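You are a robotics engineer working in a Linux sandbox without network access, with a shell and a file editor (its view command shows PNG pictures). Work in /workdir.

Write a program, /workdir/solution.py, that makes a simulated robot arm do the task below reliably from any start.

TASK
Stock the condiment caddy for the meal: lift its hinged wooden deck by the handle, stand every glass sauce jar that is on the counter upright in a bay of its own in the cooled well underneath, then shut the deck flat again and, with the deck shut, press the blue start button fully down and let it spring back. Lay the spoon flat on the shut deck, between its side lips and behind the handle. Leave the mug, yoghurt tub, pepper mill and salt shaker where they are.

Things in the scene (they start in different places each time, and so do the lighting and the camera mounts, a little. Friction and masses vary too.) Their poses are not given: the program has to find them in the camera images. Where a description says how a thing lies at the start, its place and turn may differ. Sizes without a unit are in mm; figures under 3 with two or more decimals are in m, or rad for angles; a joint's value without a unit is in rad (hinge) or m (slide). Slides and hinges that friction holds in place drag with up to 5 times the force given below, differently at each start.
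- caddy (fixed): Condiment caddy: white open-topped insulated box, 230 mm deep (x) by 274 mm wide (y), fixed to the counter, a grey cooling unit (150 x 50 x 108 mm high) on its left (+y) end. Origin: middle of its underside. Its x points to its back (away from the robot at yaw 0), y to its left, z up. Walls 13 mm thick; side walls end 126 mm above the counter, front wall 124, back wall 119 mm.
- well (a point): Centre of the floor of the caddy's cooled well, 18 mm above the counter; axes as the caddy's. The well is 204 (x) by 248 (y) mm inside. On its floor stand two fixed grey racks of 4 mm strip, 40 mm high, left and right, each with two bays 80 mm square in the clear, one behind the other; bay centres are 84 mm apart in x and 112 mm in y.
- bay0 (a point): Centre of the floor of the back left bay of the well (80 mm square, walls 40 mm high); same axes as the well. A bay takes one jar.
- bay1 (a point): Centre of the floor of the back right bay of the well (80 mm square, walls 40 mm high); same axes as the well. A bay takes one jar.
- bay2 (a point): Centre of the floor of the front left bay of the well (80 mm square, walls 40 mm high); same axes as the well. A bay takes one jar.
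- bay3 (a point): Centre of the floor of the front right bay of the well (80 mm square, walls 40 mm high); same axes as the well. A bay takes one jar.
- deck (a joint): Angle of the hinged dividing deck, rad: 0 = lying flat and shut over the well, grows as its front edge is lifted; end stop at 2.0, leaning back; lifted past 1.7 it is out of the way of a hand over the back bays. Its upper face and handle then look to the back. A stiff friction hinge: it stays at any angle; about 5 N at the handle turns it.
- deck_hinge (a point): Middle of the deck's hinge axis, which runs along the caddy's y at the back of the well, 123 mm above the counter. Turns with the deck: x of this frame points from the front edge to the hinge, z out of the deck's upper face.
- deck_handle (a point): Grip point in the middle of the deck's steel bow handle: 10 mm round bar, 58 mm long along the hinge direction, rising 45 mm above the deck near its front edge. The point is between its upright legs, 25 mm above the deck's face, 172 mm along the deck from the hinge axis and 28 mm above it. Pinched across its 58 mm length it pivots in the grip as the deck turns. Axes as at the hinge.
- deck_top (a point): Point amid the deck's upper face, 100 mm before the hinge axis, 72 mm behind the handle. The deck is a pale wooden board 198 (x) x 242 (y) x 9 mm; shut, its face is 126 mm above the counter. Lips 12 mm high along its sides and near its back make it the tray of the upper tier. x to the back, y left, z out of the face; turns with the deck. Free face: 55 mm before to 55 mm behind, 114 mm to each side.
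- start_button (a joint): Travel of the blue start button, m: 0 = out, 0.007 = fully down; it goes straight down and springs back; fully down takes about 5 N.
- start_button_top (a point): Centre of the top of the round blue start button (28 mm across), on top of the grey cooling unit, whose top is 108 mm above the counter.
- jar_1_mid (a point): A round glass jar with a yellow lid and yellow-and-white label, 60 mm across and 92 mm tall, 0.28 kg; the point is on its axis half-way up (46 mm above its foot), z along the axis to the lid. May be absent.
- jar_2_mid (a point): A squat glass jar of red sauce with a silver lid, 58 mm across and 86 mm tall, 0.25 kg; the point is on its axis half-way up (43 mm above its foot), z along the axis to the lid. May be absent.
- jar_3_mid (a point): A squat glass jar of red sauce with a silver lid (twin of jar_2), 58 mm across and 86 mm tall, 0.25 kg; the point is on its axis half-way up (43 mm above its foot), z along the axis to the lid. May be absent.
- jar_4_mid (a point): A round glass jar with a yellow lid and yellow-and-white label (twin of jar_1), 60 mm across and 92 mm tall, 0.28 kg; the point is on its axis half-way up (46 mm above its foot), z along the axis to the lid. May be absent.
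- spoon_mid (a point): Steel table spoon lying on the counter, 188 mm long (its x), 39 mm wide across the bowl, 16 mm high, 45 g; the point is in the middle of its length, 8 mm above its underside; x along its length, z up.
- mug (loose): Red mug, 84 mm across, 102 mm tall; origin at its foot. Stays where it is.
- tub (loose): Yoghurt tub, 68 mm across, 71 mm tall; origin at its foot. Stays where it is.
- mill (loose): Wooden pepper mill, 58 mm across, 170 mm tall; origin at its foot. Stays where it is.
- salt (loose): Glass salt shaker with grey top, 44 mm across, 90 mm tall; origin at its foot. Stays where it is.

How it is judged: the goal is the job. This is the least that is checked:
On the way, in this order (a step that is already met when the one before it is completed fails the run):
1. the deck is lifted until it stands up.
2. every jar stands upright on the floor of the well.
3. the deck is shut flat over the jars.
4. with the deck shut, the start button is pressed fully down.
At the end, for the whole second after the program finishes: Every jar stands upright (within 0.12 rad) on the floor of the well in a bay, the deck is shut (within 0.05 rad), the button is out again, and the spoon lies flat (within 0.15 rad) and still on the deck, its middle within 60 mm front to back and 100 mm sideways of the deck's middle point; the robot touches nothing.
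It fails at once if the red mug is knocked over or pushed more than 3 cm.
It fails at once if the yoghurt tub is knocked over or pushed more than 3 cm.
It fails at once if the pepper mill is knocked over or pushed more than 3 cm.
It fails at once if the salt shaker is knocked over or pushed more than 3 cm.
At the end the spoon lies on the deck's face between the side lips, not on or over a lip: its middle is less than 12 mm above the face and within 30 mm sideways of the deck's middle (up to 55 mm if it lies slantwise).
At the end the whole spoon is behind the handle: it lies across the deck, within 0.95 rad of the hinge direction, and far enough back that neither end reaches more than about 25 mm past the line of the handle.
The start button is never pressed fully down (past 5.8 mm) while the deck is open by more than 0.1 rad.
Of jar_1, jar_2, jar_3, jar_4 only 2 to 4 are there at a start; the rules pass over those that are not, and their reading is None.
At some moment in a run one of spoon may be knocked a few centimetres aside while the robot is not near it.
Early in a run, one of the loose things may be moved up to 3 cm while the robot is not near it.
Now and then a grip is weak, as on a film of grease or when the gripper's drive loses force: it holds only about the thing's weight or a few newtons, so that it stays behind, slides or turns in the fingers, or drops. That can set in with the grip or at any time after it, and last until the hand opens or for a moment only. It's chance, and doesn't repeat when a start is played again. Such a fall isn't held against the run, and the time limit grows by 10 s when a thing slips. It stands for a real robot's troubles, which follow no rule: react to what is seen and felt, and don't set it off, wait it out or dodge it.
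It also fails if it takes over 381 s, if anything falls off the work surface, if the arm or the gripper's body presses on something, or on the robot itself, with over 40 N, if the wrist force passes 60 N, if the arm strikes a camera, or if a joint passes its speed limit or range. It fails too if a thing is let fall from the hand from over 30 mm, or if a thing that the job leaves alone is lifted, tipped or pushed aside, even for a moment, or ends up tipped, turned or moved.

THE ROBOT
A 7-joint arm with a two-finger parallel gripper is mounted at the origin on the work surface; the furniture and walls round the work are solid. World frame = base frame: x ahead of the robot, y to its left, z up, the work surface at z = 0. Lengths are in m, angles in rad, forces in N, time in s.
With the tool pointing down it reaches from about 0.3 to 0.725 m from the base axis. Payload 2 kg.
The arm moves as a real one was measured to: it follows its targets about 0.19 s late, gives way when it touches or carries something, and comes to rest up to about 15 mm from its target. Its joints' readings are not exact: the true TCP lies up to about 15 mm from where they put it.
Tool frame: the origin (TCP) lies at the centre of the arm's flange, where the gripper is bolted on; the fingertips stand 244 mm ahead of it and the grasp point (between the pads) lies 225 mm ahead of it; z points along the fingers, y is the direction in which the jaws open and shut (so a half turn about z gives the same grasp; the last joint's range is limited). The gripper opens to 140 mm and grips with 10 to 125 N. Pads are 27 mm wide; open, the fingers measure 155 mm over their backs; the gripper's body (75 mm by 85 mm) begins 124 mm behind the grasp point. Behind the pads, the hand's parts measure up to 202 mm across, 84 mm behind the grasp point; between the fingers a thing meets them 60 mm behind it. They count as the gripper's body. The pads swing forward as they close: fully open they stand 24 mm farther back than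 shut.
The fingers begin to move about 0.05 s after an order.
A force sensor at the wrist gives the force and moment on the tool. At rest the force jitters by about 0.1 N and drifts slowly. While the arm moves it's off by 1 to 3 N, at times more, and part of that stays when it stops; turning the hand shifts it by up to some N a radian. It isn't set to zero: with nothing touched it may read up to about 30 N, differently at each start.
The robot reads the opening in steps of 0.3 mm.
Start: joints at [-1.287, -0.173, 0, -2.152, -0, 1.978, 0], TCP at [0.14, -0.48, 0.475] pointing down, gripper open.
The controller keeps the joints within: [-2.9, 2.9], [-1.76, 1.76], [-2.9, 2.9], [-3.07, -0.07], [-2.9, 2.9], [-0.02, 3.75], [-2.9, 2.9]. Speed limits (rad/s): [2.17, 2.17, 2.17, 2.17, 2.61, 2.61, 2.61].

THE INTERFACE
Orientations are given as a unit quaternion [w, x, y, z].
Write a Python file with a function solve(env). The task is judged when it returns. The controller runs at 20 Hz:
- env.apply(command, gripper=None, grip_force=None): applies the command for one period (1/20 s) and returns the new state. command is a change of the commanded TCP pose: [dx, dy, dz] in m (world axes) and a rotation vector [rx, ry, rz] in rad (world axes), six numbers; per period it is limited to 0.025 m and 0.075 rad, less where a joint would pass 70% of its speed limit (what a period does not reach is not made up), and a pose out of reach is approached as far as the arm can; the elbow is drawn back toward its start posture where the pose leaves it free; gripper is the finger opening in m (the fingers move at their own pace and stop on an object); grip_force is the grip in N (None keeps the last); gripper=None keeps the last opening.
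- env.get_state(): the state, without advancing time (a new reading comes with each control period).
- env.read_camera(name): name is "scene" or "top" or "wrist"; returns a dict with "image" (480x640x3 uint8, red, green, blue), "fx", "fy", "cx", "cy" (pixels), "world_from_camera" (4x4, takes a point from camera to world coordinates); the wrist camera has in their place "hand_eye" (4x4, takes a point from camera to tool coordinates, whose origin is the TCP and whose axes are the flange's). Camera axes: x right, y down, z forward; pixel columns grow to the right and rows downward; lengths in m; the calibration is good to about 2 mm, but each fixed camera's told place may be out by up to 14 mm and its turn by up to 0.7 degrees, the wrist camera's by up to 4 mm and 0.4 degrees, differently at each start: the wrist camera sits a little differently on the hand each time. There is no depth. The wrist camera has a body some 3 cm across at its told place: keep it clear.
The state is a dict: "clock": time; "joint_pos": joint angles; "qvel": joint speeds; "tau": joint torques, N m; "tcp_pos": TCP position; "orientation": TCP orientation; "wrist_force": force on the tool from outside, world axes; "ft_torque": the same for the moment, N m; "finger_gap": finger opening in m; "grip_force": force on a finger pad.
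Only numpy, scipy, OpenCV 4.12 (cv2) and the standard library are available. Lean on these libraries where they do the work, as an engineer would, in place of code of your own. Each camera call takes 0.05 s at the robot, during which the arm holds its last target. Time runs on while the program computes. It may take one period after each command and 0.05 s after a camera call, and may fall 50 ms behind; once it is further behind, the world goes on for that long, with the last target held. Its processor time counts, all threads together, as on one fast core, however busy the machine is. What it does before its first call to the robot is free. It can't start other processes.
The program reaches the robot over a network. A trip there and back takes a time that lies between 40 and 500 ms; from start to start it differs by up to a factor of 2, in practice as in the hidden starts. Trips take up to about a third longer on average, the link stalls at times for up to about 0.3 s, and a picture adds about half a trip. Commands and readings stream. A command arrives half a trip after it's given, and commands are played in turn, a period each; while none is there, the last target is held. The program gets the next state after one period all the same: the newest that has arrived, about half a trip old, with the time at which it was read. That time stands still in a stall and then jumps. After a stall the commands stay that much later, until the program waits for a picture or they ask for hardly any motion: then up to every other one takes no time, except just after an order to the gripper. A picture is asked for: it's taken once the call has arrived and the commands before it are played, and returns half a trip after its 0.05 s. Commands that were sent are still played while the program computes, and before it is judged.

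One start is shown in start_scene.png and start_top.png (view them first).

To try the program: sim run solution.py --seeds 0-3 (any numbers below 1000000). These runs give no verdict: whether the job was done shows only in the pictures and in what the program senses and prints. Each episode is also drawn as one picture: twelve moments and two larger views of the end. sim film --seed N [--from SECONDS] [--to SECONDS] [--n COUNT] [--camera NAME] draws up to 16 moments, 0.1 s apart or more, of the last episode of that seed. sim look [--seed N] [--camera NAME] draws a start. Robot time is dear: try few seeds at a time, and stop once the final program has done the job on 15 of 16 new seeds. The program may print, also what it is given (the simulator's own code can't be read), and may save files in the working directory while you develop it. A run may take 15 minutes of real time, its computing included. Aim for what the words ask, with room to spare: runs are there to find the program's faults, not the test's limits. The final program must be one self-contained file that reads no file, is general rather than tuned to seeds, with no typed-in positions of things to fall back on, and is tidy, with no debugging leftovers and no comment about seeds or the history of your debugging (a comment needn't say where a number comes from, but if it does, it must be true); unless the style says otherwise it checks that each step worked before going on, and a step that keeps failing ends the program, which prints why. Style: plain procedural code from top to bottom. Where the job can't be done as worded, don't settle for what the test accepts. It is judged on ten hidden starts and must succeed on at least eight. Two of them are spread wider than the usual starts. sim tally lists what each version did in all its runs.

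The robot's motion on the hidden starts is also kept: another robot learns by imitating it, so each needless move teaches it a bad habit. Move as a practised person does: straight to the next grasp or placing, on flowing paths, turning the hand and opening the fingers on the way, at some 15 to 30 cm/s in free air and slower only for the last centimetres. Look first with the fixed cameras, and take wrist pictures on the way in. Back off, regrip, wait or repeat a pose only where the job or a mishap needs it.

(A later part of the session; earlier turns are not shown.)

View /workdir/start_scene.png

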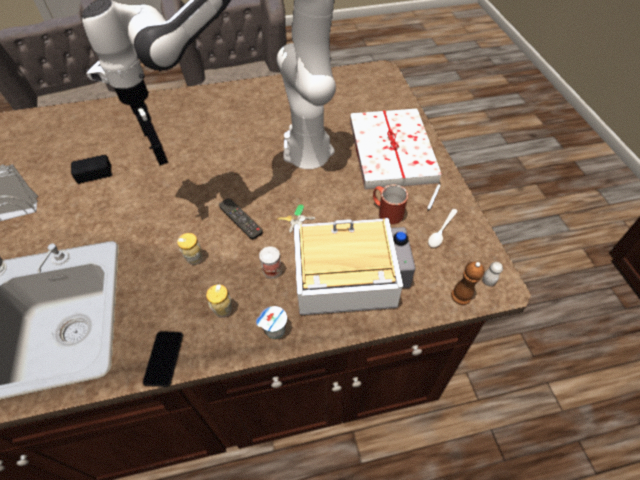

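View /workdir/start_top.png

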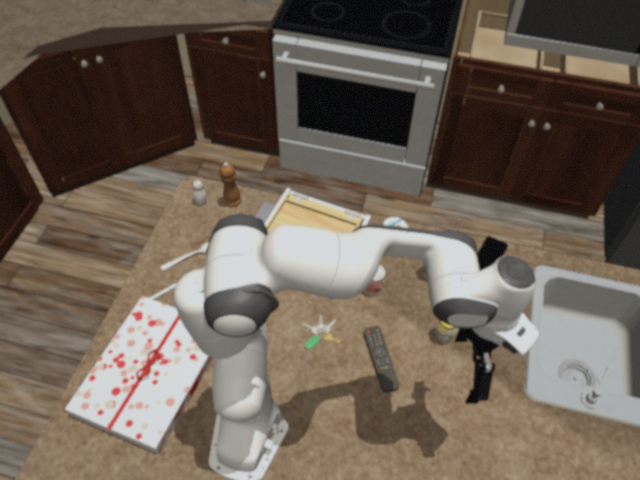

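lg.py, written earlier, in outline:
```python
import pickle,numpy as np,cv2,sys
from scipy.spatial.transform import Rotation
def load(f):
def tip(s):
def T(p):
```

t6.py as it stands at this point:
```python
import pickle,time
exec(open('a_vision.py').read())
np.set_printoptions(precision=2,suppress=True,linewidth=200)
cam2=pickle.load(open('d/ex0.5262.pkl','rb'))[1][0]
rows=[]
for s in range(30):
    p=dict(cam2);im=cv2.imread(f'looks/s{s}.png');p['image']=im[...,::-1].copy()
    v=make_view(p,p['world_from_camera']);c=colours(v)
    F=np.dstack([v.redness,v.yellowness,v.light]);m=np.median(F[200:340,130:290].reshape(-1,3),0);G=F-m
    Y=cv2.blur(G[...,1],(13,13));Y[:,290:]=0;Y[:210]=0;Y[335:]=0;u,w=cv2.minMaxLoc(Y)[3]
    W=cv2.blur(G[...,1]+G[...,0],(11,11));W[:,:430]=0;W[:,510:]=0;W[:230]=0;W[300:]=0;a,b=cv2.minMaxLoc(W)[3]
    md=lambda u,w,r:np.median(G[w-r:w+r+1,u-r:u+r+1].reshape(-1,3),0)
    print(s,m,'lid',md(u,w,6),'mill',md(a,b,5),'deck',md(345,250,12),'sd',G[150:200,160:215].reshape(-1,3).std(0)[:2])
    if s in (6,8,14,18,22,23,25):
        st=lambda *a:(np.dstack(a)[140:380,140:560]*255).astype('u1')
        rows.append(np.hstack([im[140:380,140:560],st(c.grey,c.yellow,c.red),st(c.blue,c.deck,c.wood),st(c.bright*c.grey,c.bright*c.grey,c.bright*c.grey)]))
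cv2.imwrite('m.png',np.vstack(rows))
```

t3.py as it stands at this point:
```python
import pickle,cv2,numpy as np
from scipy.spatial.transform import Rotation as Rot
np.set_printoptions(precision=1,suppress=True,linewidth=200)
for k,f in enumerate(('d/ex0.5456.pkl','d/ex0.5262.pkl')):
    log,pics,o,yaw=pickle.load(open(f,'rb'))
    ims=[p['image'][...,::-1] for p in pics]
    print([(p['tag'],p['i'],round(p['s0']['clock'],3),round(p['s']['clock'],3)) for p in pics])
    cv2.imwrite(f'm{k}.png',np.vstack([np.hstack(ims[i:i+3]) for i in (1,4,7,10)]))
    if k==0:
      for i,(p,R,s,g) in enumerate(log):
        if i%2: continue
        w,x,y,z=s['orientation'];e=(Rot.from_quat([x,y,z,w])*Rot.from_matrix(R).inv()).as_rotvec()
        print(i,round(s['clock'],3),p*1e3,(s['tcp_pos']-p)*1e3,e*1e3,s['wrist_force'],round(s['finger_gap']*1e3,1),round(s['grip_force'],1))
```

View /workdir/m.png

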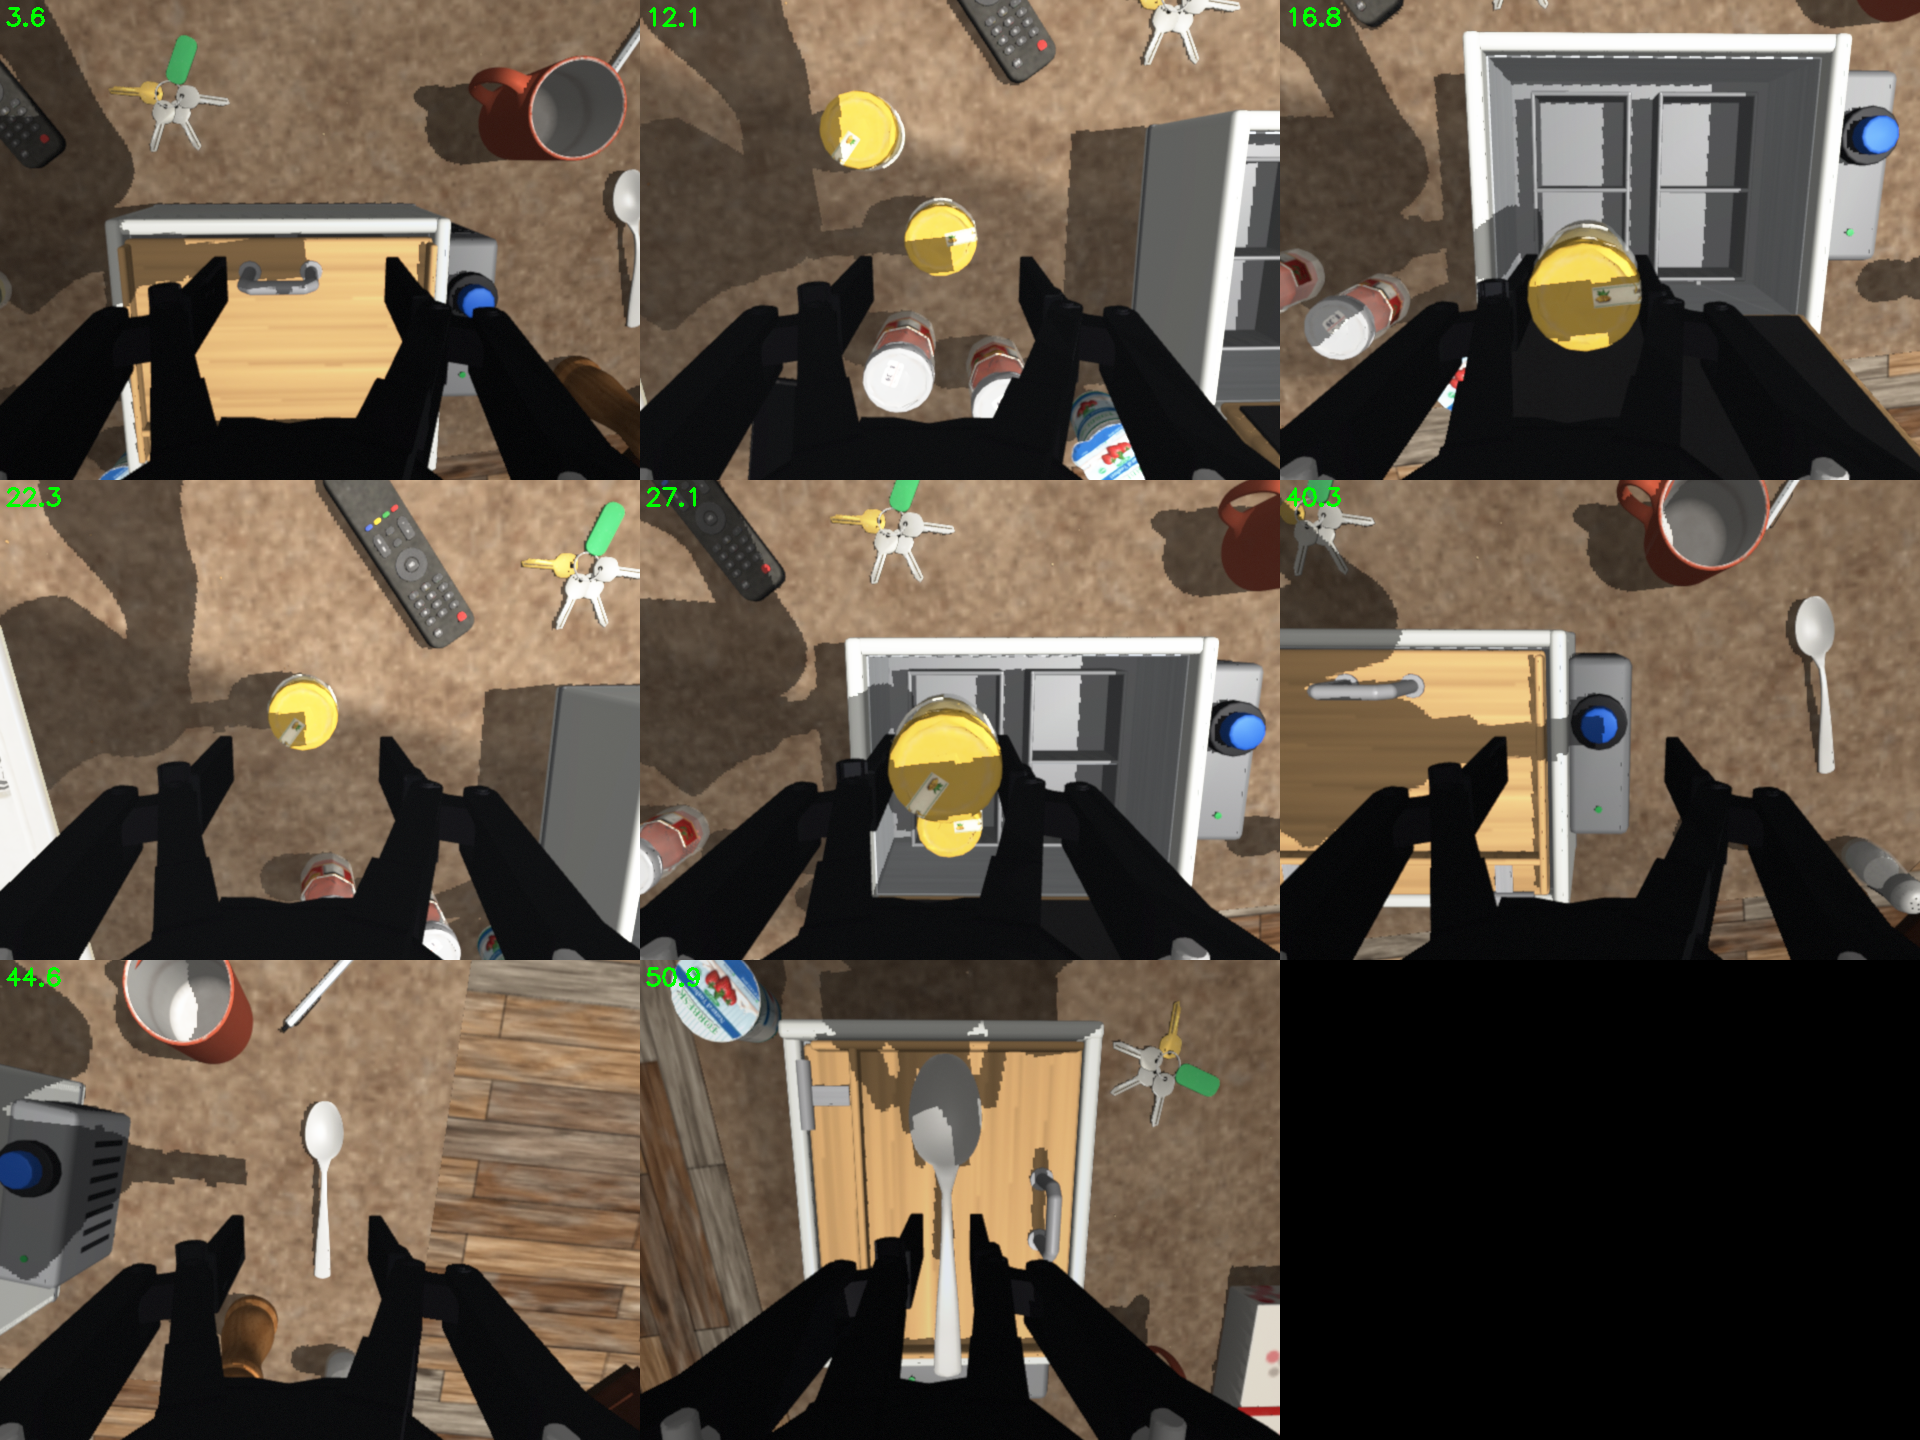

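```bash
cd /workdir; cat > t7.py <<'E'
exec(open('a_vision.py').read())
from lg import *
np.set_printoptions(precision=1,suppress=True)
log,pics=load('d/r19300.32.pkl')
W=[p for p in pics[2:] if p['name']=='wrist']
c0=np.array([0.5347,-0.025,0.0024,-0.131])
def back(v,u,z):
    M=v.matrix;A=np.c_[M[:,0],M[:,1],-np.r_[u,1]];x=np.linalg.solve(A,-(M[:,2]*z+M[:,3]));return np.r_[x[:2],z]
for k,kind,u,z in ((1,'yellow',(301,238),.094),(1,'yellow',(219,130),.094),(1,'red',(259,378),.088),(3,'yellow',(303,235),.094),(2,'red',(58,330),.088),(2,'yellow',(305,293),.245),(4,'yellow',(306,289),.245)):
    v=make_view(W[k],T(W[k]));t=back(v,u,z)
    for nm,f in (('cur',lid_edge_field(v,kind)),('chroma',v.yellowness-v.redness if kind=='yellow' else v.whiteness),('light',v.light)):
        p,m=fit_edges(v,lambda p:[(f,circle(np.r_[p[:2],z],p[2],48))],np.r_[t[:2],.026],np.array([.005,.005,.005]),(6,3),dark(v))
        print(k,kind,nm,p*1e3,round(m,2))
# button by triangulation, caddy from walls only
A=[];b=[]
ps=[(W[k],c0) for k in (0,2,4,5,6)]
for p,c in ps:
    v=make_view(p,T(p));pose,m=fit_caddy(v,c,np.array([.005,.005,.003,.015]),(10,3),dark(v))
    B=to_world(pose,BUTTON);f=v.light*ramp(v.whiteness,0.3,0.8)
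    q,m2=fit_edges(v,lambda p:[(f,circle(np.r_[p,B[2]],.014,36))],B[:2],np.array([.005,.005]),(5,2),np.zeros(f.shape,bool))
    e=to_local(pose,v.eye);q=to_local(pose,np.r_[q,B[2]]);d=(q-e)/np.linalg.norm(q-e);P=np.eye(3)-np.outer(d,d);A.append(P);b.append(P@q)
    print(pose*1e3,m,q*1e3,m2,e*1e3)
print(np.linalg.lstsq(np.vstack(A),np.concatenate(b))[0]*1e3)
# picture timing from the first exploration
for f in ('d/ex0.5456.pkl','d/ex0.5262.pkl'):
    lg_,P,o,yaw=pickle.load(open(f,'rb'));r=[]
    for i in (2,3):
        p=dict(P[i],name='wrist',he=None);v=make_view(p,T(p));r.append(fit_caddy(v,np.r_[o,yaw],np.array([.02,.02,.01,.05]),(30,8,3),dark(v))[0])
    print('err',(r[0]-r[1])*1e3,'s1-s0',(tip(P[2]['s'])[0]-tip(P[2]['s0'])[0])*1e3)
E
python3 t7.py
```

```text
1 yellow cur [ 464.8 -347.3   27.5] 1.0
1 yellow chroma [ 464.6 -347.4   27.6] 0.96
1 yellow light [ 465.3 -347.2   27.1] 0.96
1 yellow cur [ 377.1 -395.    27.5] 1.0
1 yellow chroma [ 377.3 -394.9   27.6] 0.98
1 yellow light [ 376.8 -395.7   27.1] 0.9
1 red cur [ 578.1 -398.5   29.4] 0.85
1 red chroma [ 576.2 -397.9   30.7] 0.79
1 red light [ 578.1 -398.4   29.2] 0.94
3 yellow cur [ 377.7 -395.6   27.3] 1.0
3 yellow chroma [ 377.5 -395.6   27.4] 0.96
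3 yellow light [ 378.3 -395.8   26.9] 0.94
2 red cur [ 618.7 -316.7   29.4] 0.88
2 red chroma [ 618.5 -316.    30. ] 0.62
2 red light [ 618.6 -316.7   29.2] 1.0
2 yellow cur [560.6 -77.8  27.3] 0.59
2 yellow chroma [560.2 -78.3  27.6] 0.63
2 yellow light [561.1 -78.2  26.1] 0.83
4 yellow cur [468.6 -76.3  27.5] 0.61
4 yellow chroma [468.5 -76.3  27.5] 0.61
4 yellow light [469.9 -76.8  26.5] 0.67
[ 534.8  -25.     3.1 -131.2] 0.8356164383561644 [-45.5 161.7 124. ] 0.6111111111111112 [-162.7   19.9  435.6]
[ 531.8  -26.8   -0.4 -138.2] 0.7685185185185185 [-46.1 164.4 124. ] 0.9166666666666666 [-29.8 -41.4 427. ]
[ 531.2  -27.5    3.4 -139. ] 0.8023255813953488 [-44.7 162.  124. ] 0.6666666666666666 [-115.   -48.9  420.8]
[ 533.4  -23.5    5.1 -136.5] 1.0 [-45.2 161.5 124. ] 0.9722222222222222 [-110.5  161.   416.1]
[ 535.   -21.6    1.5 -132.5] 0.5909090909090909 [-45.1 160.6 124. ] 0.8214285714285714 [-130.9  370.6  421. ]
[-45.6 161.6 125.7]
err [ 2.6  4.6 -0.5 10.4] s1-s0 [13.1 18.6 -1.1]
err [ 2.8  4.8 -0.   8.1] s1-s0 [11.1 17.6 -1. ]
```

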